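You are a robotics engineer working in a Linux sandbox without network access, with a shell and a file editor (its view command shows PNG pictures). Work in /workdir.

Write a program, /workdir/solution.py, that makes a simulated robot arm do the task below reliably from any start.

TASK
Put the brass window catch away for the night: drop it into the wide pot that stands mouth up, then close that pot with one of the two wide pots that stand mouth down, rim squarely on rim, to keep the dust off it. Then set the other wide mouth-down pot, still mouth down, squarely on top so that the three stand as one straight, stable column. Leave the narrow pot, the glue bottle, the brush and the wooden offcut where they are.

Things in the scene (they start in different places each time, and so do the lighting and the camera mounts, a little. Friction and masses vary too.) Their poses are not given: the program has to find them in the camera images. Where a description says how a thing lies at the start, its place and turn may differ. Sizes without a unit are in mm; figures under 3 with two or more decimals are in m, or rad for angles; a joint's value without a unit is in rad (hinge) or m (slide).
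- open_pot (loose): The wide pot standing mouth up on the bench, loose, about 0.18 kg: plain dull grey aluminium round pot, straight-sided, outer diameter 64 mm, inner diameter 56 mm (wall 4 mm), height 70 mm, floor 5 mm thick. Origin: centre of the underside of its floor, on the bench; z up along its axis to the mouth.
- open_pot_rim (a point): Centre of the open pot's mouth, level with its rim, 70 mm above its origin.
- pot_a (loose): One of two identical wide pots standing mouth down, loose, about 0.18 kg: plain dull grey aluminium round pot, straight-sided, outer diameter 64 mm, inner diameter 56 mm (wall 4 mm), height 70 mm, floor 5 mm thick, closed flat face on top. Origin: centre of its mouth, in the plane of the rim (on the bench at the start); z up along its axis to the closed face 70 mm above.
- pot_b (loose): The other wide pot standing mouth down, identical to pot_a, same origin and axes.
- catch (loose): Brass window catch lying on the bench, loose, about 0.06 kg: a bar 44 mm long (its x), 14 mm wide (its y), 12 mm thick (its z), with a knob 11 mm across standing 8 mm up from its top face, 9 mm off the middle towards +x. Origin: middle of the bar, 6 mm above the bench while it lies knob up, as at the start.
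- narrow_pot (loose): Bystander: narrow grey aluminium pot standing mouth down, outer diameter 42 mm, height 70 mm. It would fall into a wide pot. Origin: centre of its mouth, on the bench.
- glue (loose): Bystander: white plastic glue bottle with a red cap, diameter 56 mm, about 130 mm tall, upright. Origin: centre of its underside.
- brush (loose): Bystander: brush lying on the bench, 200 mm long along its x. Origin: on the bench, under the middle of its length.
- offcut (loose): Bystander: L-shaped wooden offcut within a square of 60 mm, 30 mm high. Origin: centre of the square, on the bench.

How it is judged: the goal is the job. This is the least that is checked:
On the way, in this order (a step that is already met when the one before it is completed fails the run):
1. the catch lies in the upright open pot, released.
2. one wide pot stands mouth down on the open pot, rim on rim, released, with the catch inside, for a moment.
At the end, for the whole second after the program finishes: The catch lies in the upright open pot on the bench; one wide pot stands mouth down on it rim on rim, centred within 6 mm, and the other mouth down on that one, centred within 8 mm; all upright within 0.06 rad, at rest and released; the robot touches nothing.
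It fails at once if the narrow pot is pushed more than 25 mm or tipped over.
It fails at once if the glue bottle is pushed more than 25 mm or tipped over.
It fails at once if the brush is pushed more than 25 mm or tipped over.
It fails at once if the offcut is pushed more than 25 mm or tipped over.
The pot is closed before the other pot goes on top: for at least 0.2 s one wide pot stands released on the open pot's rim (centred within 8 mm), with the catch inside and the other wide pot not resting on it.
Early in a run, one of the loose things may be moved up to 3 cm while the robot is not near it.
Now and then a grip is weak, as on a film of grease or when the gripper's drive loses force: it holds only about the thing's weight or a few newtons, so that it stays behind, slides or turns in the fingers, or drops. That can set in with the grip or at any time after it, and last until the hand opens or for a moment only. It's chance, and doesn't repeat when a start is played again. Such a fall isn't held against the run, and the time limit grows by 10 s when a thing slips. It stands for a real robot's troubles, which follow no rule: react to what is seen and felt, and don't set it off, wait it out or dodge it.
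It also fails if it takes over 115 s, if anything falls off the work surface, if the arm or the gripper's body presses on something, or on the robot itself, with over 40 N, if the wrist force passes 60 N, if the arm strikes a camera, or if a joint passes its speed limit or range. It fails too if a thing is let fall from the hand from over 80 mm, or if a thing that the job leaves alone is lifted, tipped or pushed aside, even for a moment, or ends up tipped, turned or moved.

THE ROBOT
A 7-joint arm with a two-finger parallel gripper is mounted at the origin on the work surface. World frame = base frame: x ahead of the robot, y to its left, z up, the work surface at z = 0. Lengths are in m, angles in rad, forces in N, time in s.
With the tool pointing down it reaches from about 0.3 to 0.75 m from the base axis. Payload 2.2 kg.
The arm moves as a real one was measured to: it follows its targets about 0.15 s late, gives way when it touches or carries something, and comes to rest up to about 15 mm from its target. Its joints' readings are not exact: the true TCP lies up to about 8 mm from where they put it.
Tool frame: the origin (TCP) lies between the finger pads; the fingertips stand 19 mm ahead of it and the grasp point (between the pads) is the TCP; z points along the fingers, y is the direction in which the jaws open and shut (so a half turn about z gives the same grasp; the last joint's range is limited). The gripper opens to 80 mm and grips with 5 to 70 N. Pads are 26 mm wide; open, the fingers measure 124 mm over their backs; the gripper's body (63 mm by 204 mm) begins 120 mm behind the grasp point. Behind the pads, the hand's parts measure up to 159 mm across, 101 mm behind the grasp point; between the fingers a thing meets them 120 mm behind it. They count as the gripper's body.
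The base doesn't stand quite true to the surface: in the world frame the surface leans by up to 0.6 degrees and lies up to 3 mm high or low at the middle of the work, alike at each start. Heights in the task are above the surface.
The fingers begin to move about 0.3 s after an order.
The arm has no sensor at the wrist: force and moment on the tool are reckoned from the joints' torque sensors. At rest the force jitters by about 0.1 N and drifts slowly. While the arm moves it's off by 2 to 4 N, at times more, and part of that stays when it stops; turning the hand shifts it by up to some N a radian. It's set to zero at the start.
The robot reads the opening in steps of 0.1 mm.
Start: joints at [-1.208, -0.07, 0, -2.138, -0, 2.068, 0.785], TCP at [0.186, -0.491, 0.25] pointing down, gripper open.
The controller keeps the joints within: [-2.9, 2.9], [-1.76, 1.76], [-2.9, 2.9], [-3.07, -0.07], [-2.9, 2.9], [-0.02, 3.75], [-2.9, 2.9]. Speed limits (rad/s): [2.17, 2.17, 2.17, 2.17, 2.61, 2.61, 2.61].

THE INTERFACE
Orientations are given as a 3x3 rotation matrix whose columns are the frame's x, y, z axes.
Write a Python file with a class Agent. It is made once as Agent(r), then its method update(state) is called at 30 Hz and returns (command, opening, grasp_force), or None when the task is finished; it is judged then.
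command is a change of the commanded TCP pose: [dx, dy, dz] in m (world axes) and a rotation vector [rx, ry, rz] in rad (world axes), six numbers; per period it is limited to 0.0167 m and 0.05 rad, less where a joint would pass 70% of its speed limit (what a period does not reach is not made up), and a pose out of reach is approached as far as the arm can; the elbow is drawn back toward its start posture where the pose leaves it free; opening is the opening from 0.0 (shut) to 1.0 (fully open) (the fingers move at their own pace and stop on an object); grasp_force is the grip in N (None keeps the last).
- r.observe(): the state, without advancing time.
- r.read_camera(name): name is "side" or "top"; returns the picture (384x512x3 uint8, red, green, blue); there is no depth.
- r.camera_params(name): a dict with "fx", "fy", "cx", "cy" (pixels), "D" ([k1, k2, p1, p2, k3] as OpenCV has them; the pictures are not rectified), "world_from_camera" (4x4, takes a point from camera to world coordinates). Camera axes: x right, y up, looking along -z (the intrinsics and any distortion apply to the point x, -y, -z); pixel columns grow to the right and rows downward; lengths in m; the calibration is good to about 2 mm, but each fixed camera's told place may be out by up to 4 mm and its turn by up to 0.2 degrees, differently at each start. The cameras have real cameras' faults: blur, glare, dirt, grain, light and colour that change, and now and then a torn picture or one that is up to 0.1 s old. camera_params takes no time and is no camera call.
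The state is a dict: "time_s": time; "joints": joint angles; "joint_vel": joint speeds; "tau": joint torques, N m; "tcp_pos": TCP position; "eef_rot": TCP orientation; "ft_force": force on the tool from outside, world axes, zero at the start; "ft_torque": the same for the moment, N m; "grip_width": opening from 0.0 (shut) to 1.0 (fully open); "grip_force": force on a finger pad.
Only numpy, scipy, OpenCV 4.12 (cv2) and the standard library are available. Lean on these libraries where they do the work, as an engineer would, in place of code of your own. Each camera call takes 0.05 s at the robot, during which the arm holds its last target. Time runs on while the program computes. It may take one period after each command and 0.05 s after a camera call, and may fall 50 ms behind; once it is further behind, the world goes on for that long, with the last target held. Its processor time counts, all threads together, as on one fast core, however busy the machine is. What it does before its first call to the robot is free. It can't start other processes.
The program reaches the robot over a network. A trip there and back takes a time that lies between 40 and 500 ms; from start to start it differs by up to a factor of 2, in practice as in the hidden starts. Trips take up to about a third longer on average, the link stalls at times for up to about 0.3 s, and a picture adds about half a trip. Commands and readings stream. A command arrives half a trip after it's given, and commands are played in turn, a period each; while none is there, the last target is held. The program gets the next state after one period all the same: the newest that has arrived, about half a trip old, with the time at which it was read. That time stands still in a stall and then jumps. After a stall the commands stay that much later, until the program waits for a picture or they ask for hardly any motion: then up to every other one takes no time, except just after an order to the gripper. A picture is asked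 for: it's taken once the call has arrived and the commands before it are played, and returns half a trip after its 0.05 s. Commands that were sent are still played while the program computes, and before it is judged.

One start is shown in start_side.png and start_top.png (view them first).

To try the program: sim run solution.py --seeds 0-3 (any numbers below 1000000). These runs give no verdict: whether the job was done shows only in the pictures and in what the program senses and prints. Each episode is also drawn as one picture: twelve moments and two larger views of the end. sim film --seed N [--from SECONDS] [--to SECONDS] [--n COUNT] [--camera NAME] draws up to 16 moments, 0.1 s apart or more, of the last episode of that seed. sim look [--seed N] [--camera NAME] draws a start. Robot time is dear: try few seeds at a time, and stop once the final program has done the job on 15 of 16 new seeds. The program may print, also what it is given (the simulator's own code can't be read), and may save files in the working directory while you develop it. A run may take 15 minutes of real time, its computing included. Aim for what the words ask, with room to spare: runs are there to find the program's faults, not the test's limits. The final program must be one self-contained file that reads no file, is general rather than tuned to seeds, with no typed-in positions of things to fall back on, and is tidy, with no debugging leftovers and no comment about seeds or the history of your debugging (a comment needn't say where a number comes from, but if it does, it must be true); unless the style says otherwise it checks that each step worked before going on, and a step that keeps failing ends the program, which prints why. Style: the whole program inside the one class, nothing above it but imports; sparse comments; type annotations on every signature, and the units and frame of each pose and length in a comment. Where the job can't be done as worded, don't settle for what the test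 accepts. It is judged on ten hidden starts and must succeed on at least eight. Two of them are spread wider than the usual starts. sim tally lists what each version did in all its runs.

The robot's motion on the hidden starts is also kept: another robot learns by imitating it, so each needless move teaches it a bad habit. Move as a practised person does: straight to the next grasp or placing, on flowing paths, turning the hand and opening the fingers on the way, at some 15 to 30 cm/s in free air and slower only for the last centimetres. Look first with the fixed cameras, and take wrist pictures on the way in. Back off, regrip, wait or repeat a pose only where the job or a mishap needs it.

View /workdir/start_side.png

View /workdir/start_top.png

```bash
cd /workdir; ls -la; sim --help; sim run --help; sim look --help; sim film --help; nproc; python3 -c "import cv2,scipy,numpy;print(cv2.__version__,scipy.__version__,numpy.__version__)"; python3 -c "import matplotlib"
```

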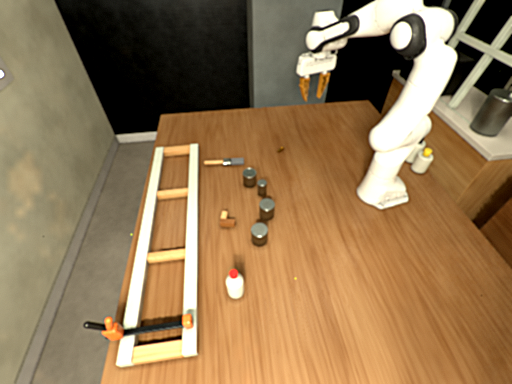

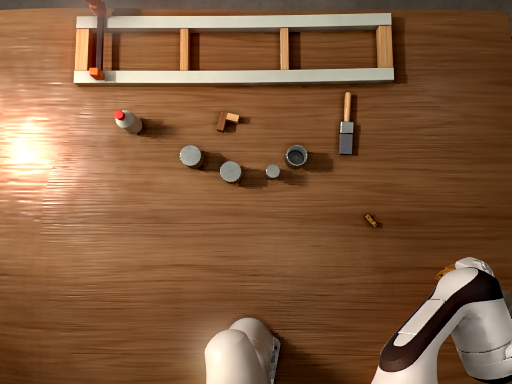

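```text
total 468
drwxr-xr-x  3 agent agent   4096 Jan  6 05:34 .
drwxr-xr-x 23 root  root    4096 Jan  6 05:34 ..
drwxr-xr-x  2 agent agent   4096 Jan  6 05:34 pics
-rw-r--r--  1 agent agent 264410 Jan  1  1970 start_side.png
-rw-r--r--  1 agent agent 197811 Jan  1  1970 start_top.png
usage: sim [-h] {run,look,film,tally} ...

positional arguments:
  {run,look,film,tally}

options:
  -h, --help            show this help message and exit
usage: sim run [-h] [--seeds SEEDS] [--film] program

positional arguments:
  program

options:
  -h, --help     show this help message and exit
  --seeds SEEDS
  --film
usage: sim look [-h] [--seed SEED] [--camera CAMERA]

options:
  -h, --help       show this help message and exit
  --seed SEED
  --camera CAMERA
usage: sim film [-h] [--seed SEED] [--from START] [--to STOP] [--n N]
                [--camera CAMERA]

options:
  -h, --help       show this help message and exit
  --seed SEED
  --from START
  --to STOP
  --n N
  --camera CAMERA
4
4.12.0 1.16.1 2.3.5
Traceback (most recent call last):
  File "<string>", line 1, in <module>
    import matplotlib
ModuleNotFoundError: No module named 'matplotlib'
```

```bash
cd /workdir; ls -la pics; sim tally; for s in 1 2 3; do sim look --seed $s; done; ls pics
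```

```bash
cd /workdir; python3 -c "
import cv2
a=cv2.imread('start_top.png')[90:250,100:400];b=cv2.imread('start_side.png')[130:310,170:320]
cv2.imwrite('/tmp/a.png',cv2.resize(a,None,fx=4,fy=4,interpolation=cv2.INTER_CUBIC));cv2.imwrite('/tmp/b.png',cv2.resize(b,None,fx=6,fy=6,interpolation=cv2.INTER_CUBIC))"
```

View /tmp/a.png

View /tmp/b.png

```text
total 8
drwxr-xr-x 2 agent agent 4096 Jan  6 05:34 .
drwxr-xr-x 3 agent agent 4096 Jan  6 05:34 ..
no runs yet
picture: /workdir/pics/look_1.png
picture: /workdir/pics/look_2.png
picture: /workdir/pics/look_3.png
look_1.png
look_2.png
look_3.png
```

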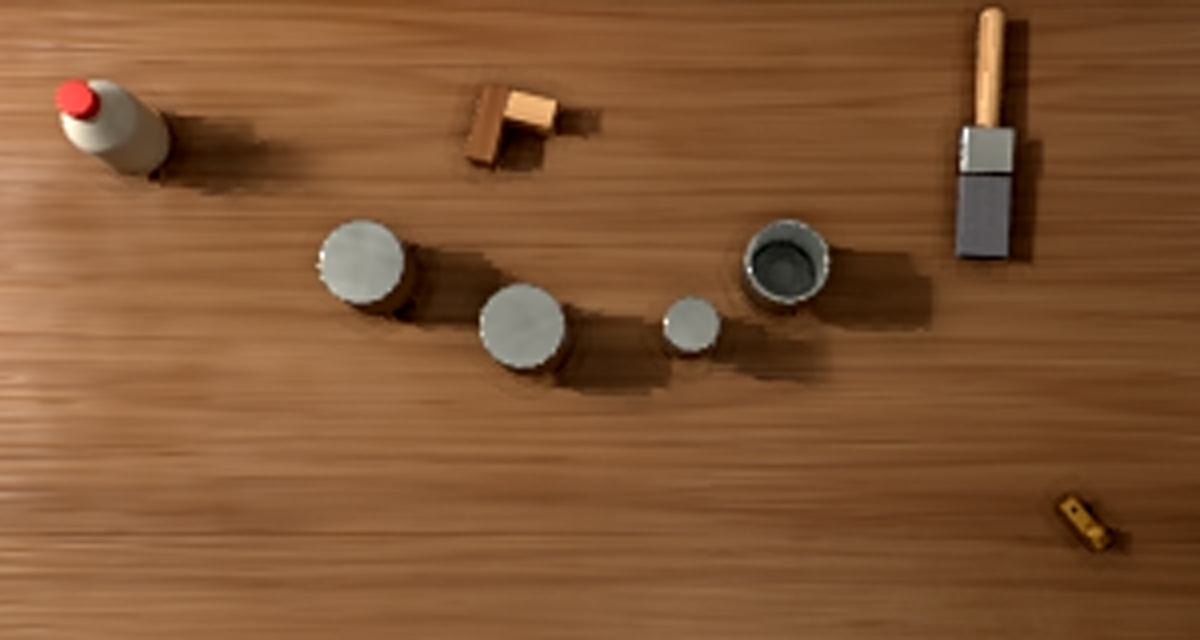

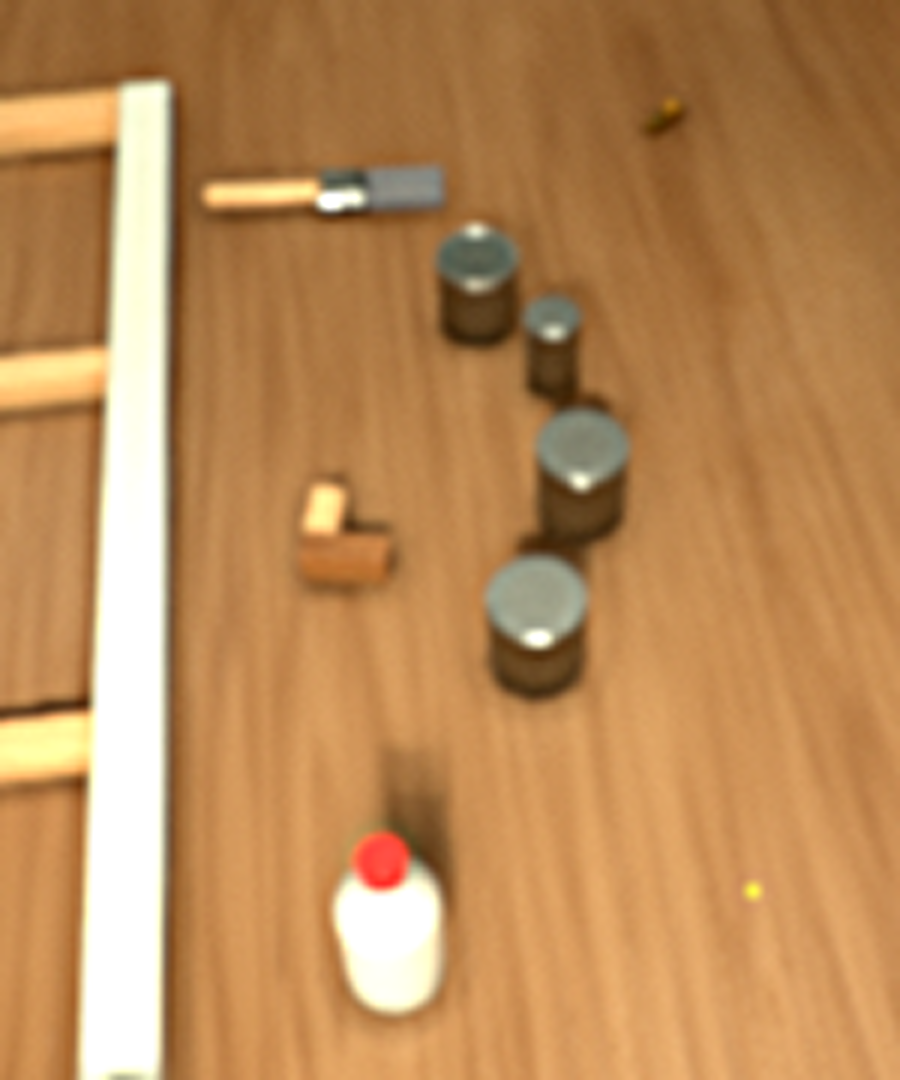

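View /workdir/pics/look_1.png

View /workdir/pics/look_2.png

View /workdir/pics/look_3.png

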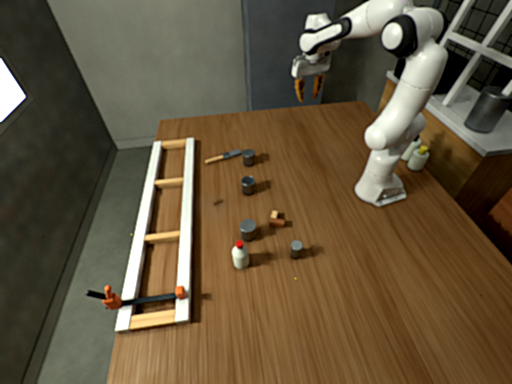

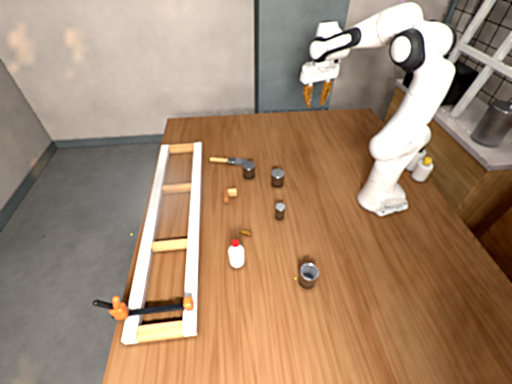

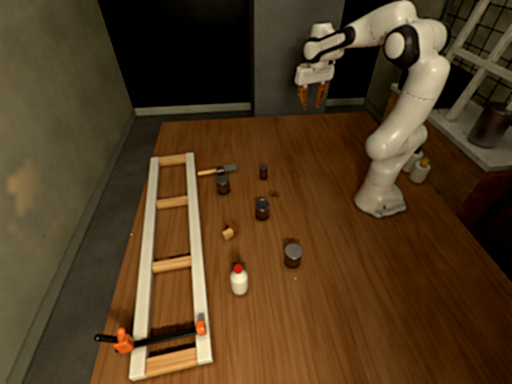

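```bash
cd /workdir; mkdir -p data/look; time (for s in $(seq 0 23); do sim look --seed $s --camera top >/tmp/o; f=$(sed 's/picture: //' /tmp/o); cp $f data/look/top_$s.png;  sim look --seed $s --camera side >/tmp/o; f=$(sed 's/picture: //' /tmp/o); cp $f data/look/side_$s.png; done); cat /tmp/o
python3 -c "
import cv2,numpy as np
for k in range(2):
  im=[cv2.imread(f'data/look/top_{s}.png') for s in range(12*k,12*k+12)]
  cv2.imwrite(f'/tmp/m{k}.png',np.vstack([np.hstack(im[i*3:i*3+3]) for i in range(4)]))
"
cat > probe0.py <<'E'
import numpy as np
class Agent:
    def __init__(s,r):
        np.set_printoptions(precision=4,suppress=True)
        for n in ('top','side'): print(r.camera_params(n))
        print(r.observe())
        for i in range(4):
            r.read_camera('top'); print(r.observe()['time_s'])
    def update(s,st): return None
E
sim run probe0.py --seeds 0
```

View /tmp/m0.png

View /tmp/m1.png

```text
picture: /workdir/pics/look_51.png
seed 0: ran (2.68 s)
  peaks (forces smoothed over 0.04 s; joint_speed as a share of its limit): {'wrist_N': 0.05, 'joint_speed': 0.0}
  printed:
    {'fx': 381.6, 'fy': 381.6, 'cx': 261.5, 'cy': 171.02, 'D': array([ 0.16, -0.22,  0.  ,  0.  ,  0.  ]), 'world_from_camera': array([[-0.0059,  0.9901, -0.14  ,  0.3612],
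           [-1.    , -0.0066, -0.0044, -0.0382],
           [-0.0053,  0.14  ,  0.9901,  1.1999],
           [ 0.    ,  0.    ,  0.    ,  1.    ]])}
    {'fx': 267.8857142857143, 'fy': 267.8857142857143, 'cx': 258.92857142857144, 'cy': 191.5, 'D': array([-0.0212,  0.    ,  0.    ,  0.    ,  0.    ]), 'world_from_camera': array([[-0.9925, -0.0769,  0.0952,  0.6319],
           [ 0.1216, -0.7083,  0.6954,  0.7613],
           [ 0.0139,  0.7017,  0.7123,  0.8829],
           [ 0.    ,  0.    ,  0.    ,  1.    ]])}
    {'time_s': 0.0, 'joints': array([-1.208 , -0.0663,  0.    , -2.1374, -0.    ,  2.068 ,  0.785 ]), 'joint_vel': array([-0.0035, -0.0013, -0.0028, -0.0002,  0.0016,  0.0054,  0.0005]), 'tau': array([ -0.1162, -28.5062,  -0.1806,  23.1965,   0.5577,   2.5014,
            -0.0749]), 'tcp_pos': array([ 0.1863, -0.4908,  0.2484]), 'eef_rot': array([[ 0.3549, -0.9349, -0.0011],
           [-0.9349, -0.3549,  0.0029],
           [-0.0031,  0.    , -1.    ]]), 'ft_force': array([0., 0., 0.]), 'ft_torque': array([-0.0015, -0.001 , -0.0023]), 'grip_force': 0.0, 'grip_width': 0.9997018633540373}
    0.25
    0.6
    0.9333
    1.275
1 run

real	0m58.864s
user	0m1.470s
sys	0m0.422s
```

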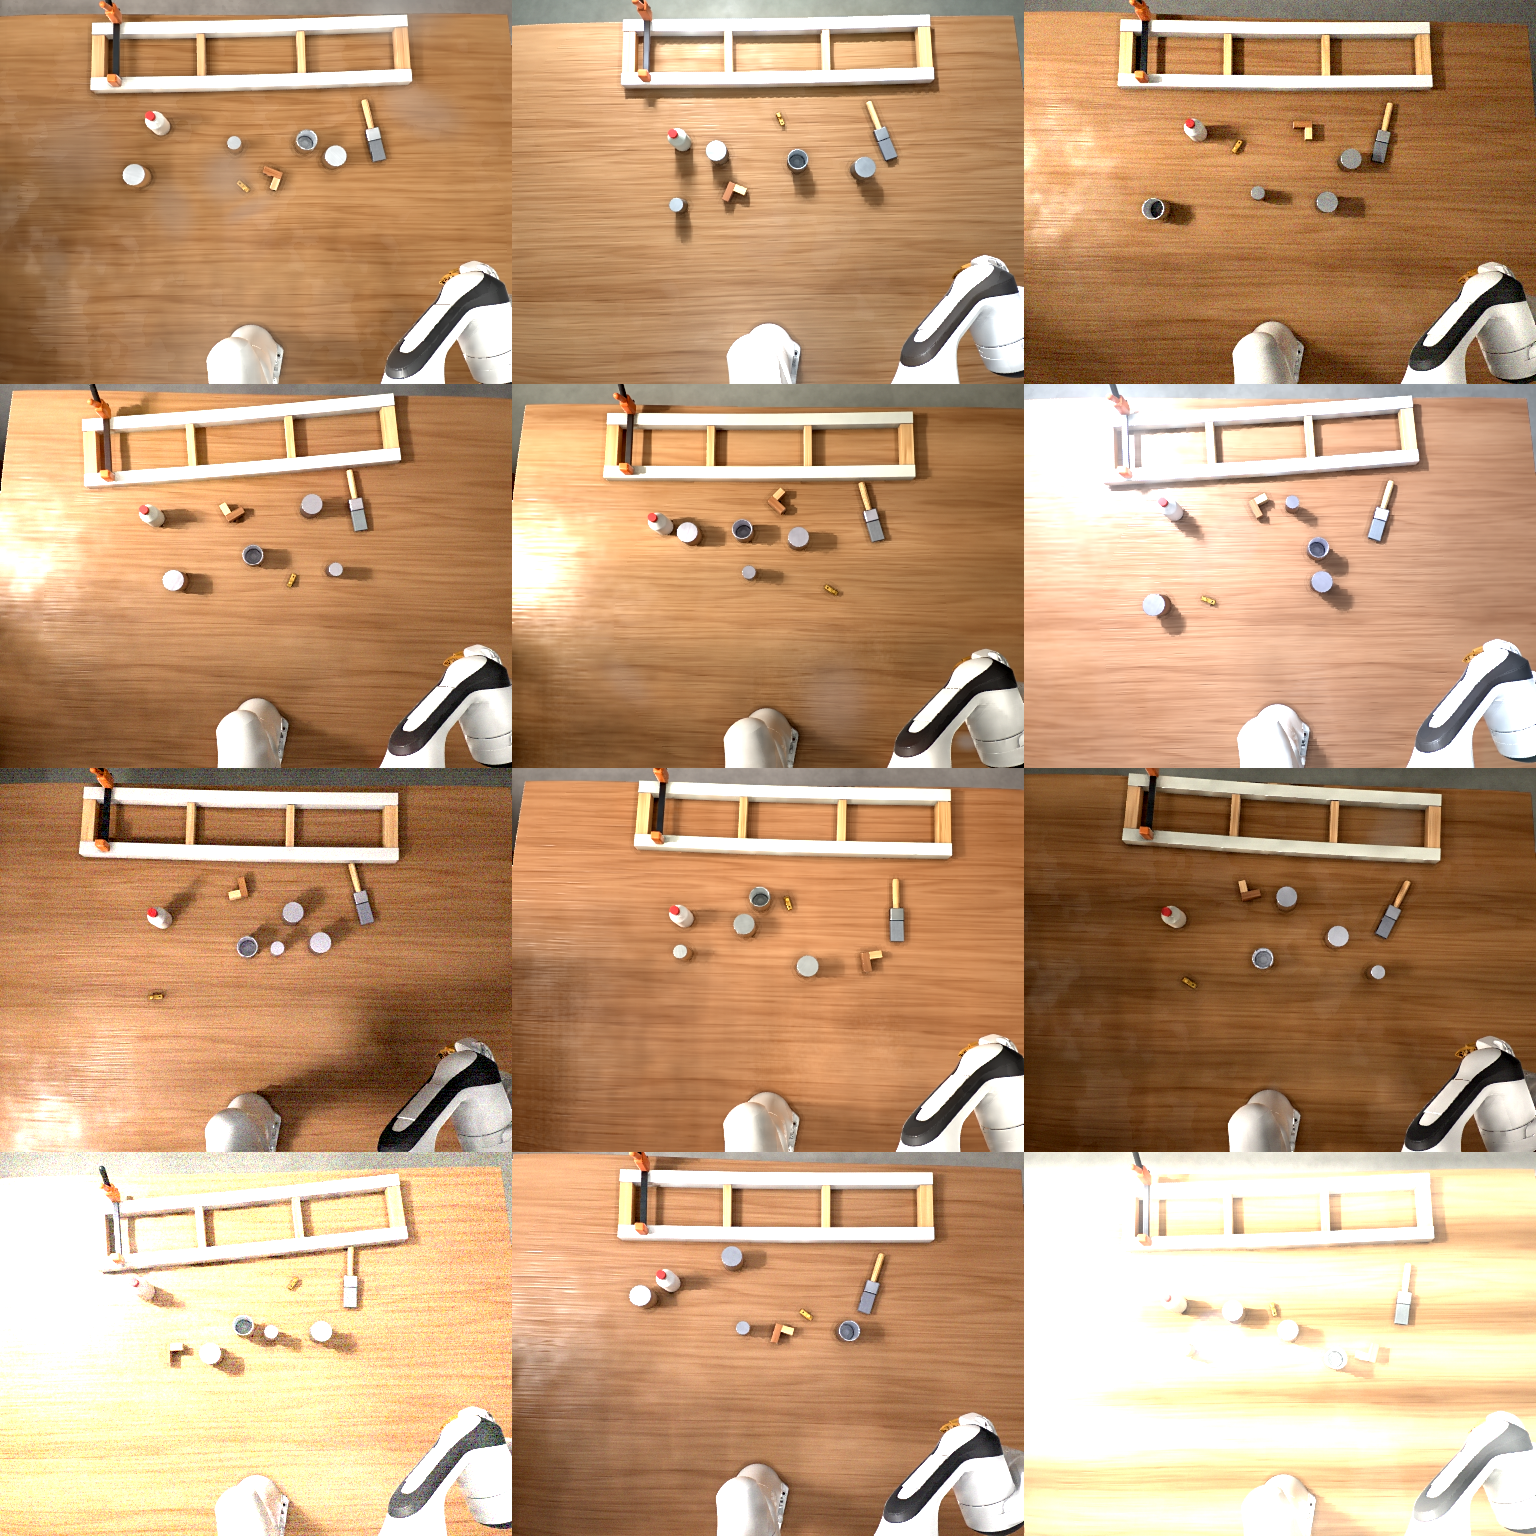

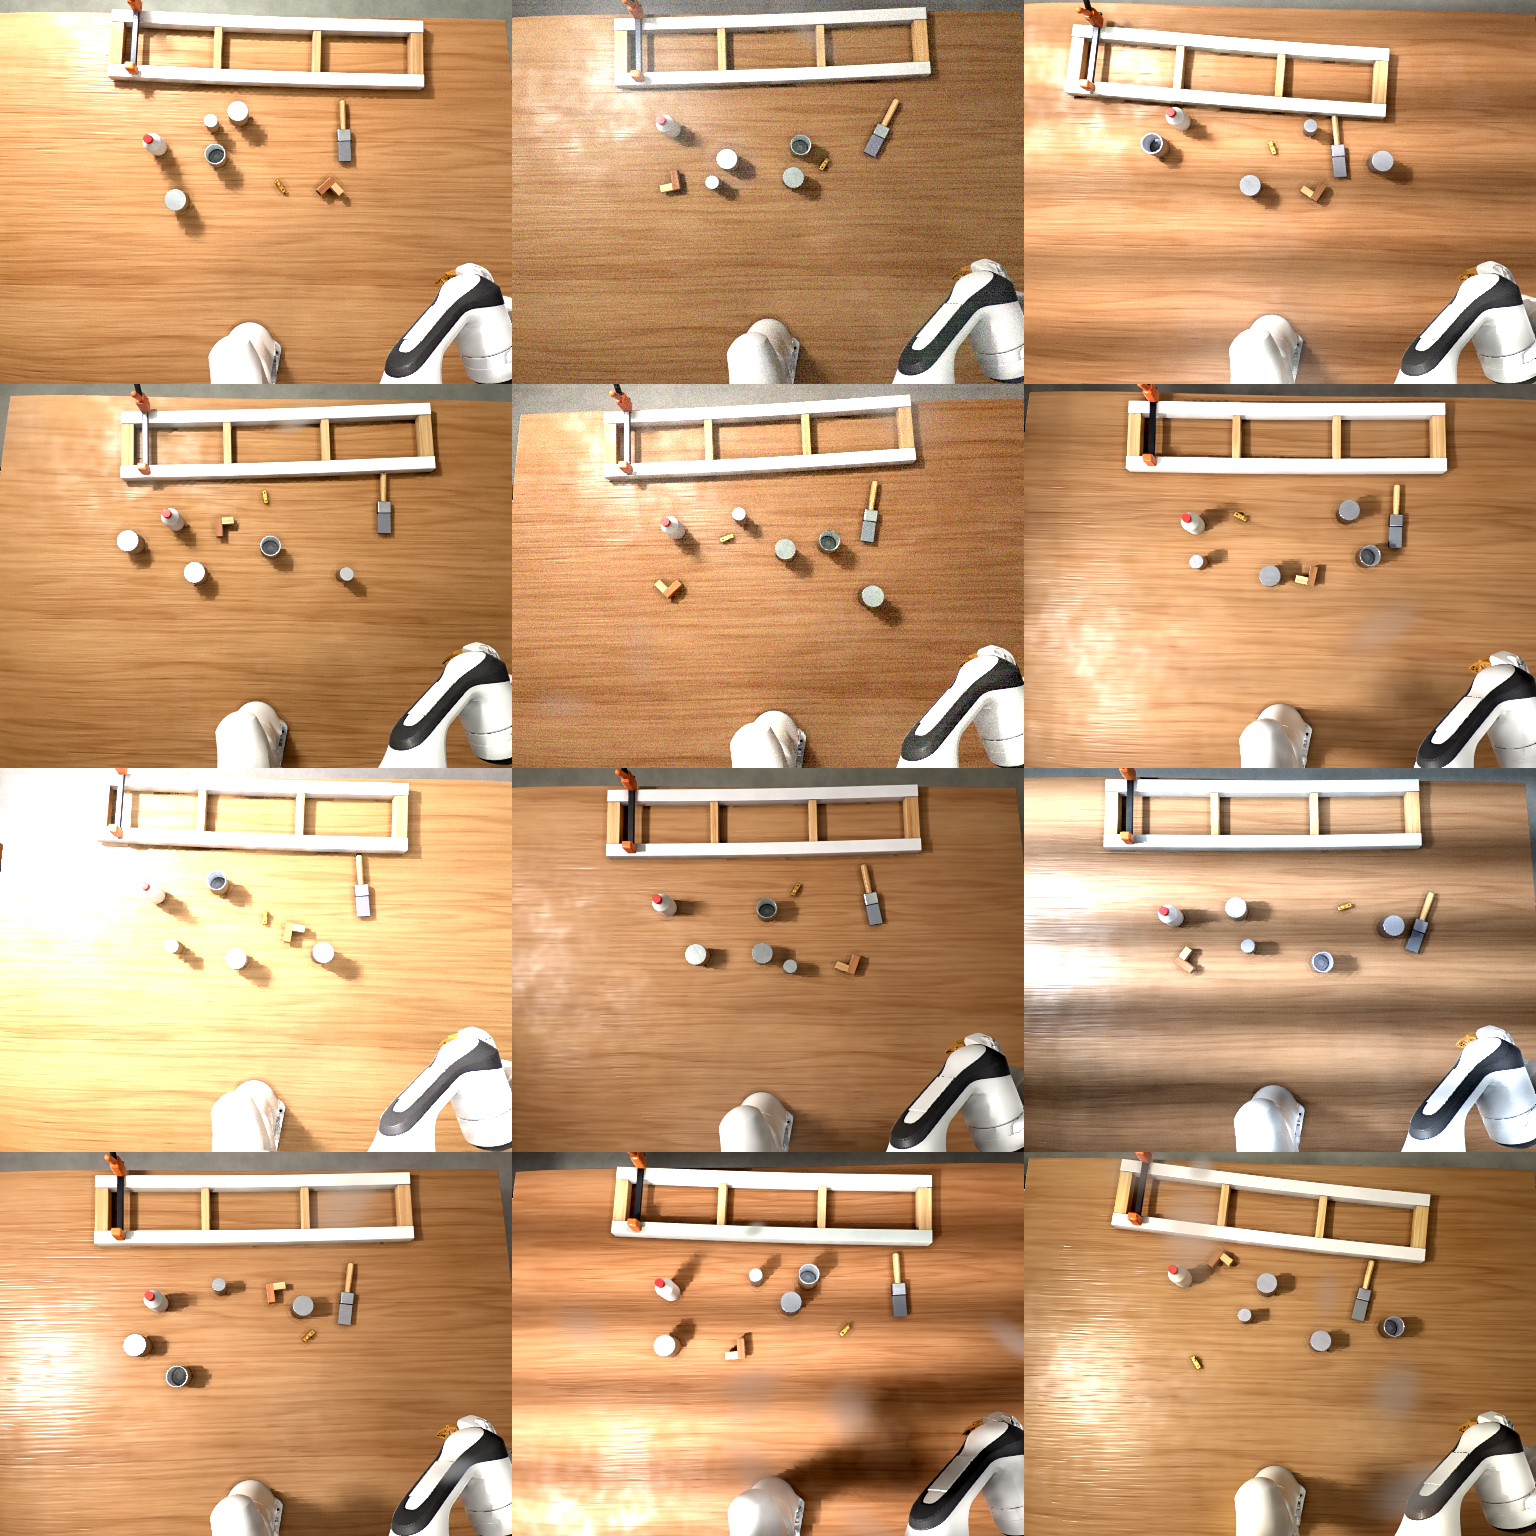

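```bash
cd /workdir; python3 -c "
import cv2,numpy as np
im=[cv2.resize(cv2.imread(f'data/look/side_{s}.png')[125:325,180:350],None,fx=1.8,fy=1.8,interpolation=cv2.INTER_CUBIC) for s in range(24)]
cv2.imwrite(f'/tmp/m0.png',np.vstack([np.hstack(im[i*6:i*6+6]) for i in range(4)]))
im=[cv2.resize(cv2.imread(f'data/look/top_{s}.png')[90:240,110:400],None,fx=3,fy=3,interpolation=cv2.INTER_CUBIC) for s in (9,11,18,13)]
cv2.imwrite(f'/tmp/m1.png',np.vstack([np.hstack(im[i*2:i*2+2]) for i in range(2)]))
"; ls pics | tail -3
```

View /tmp/m0.png

View /tmp/m1.png

```text
look_7.png
look_8.png
look_9.png
```

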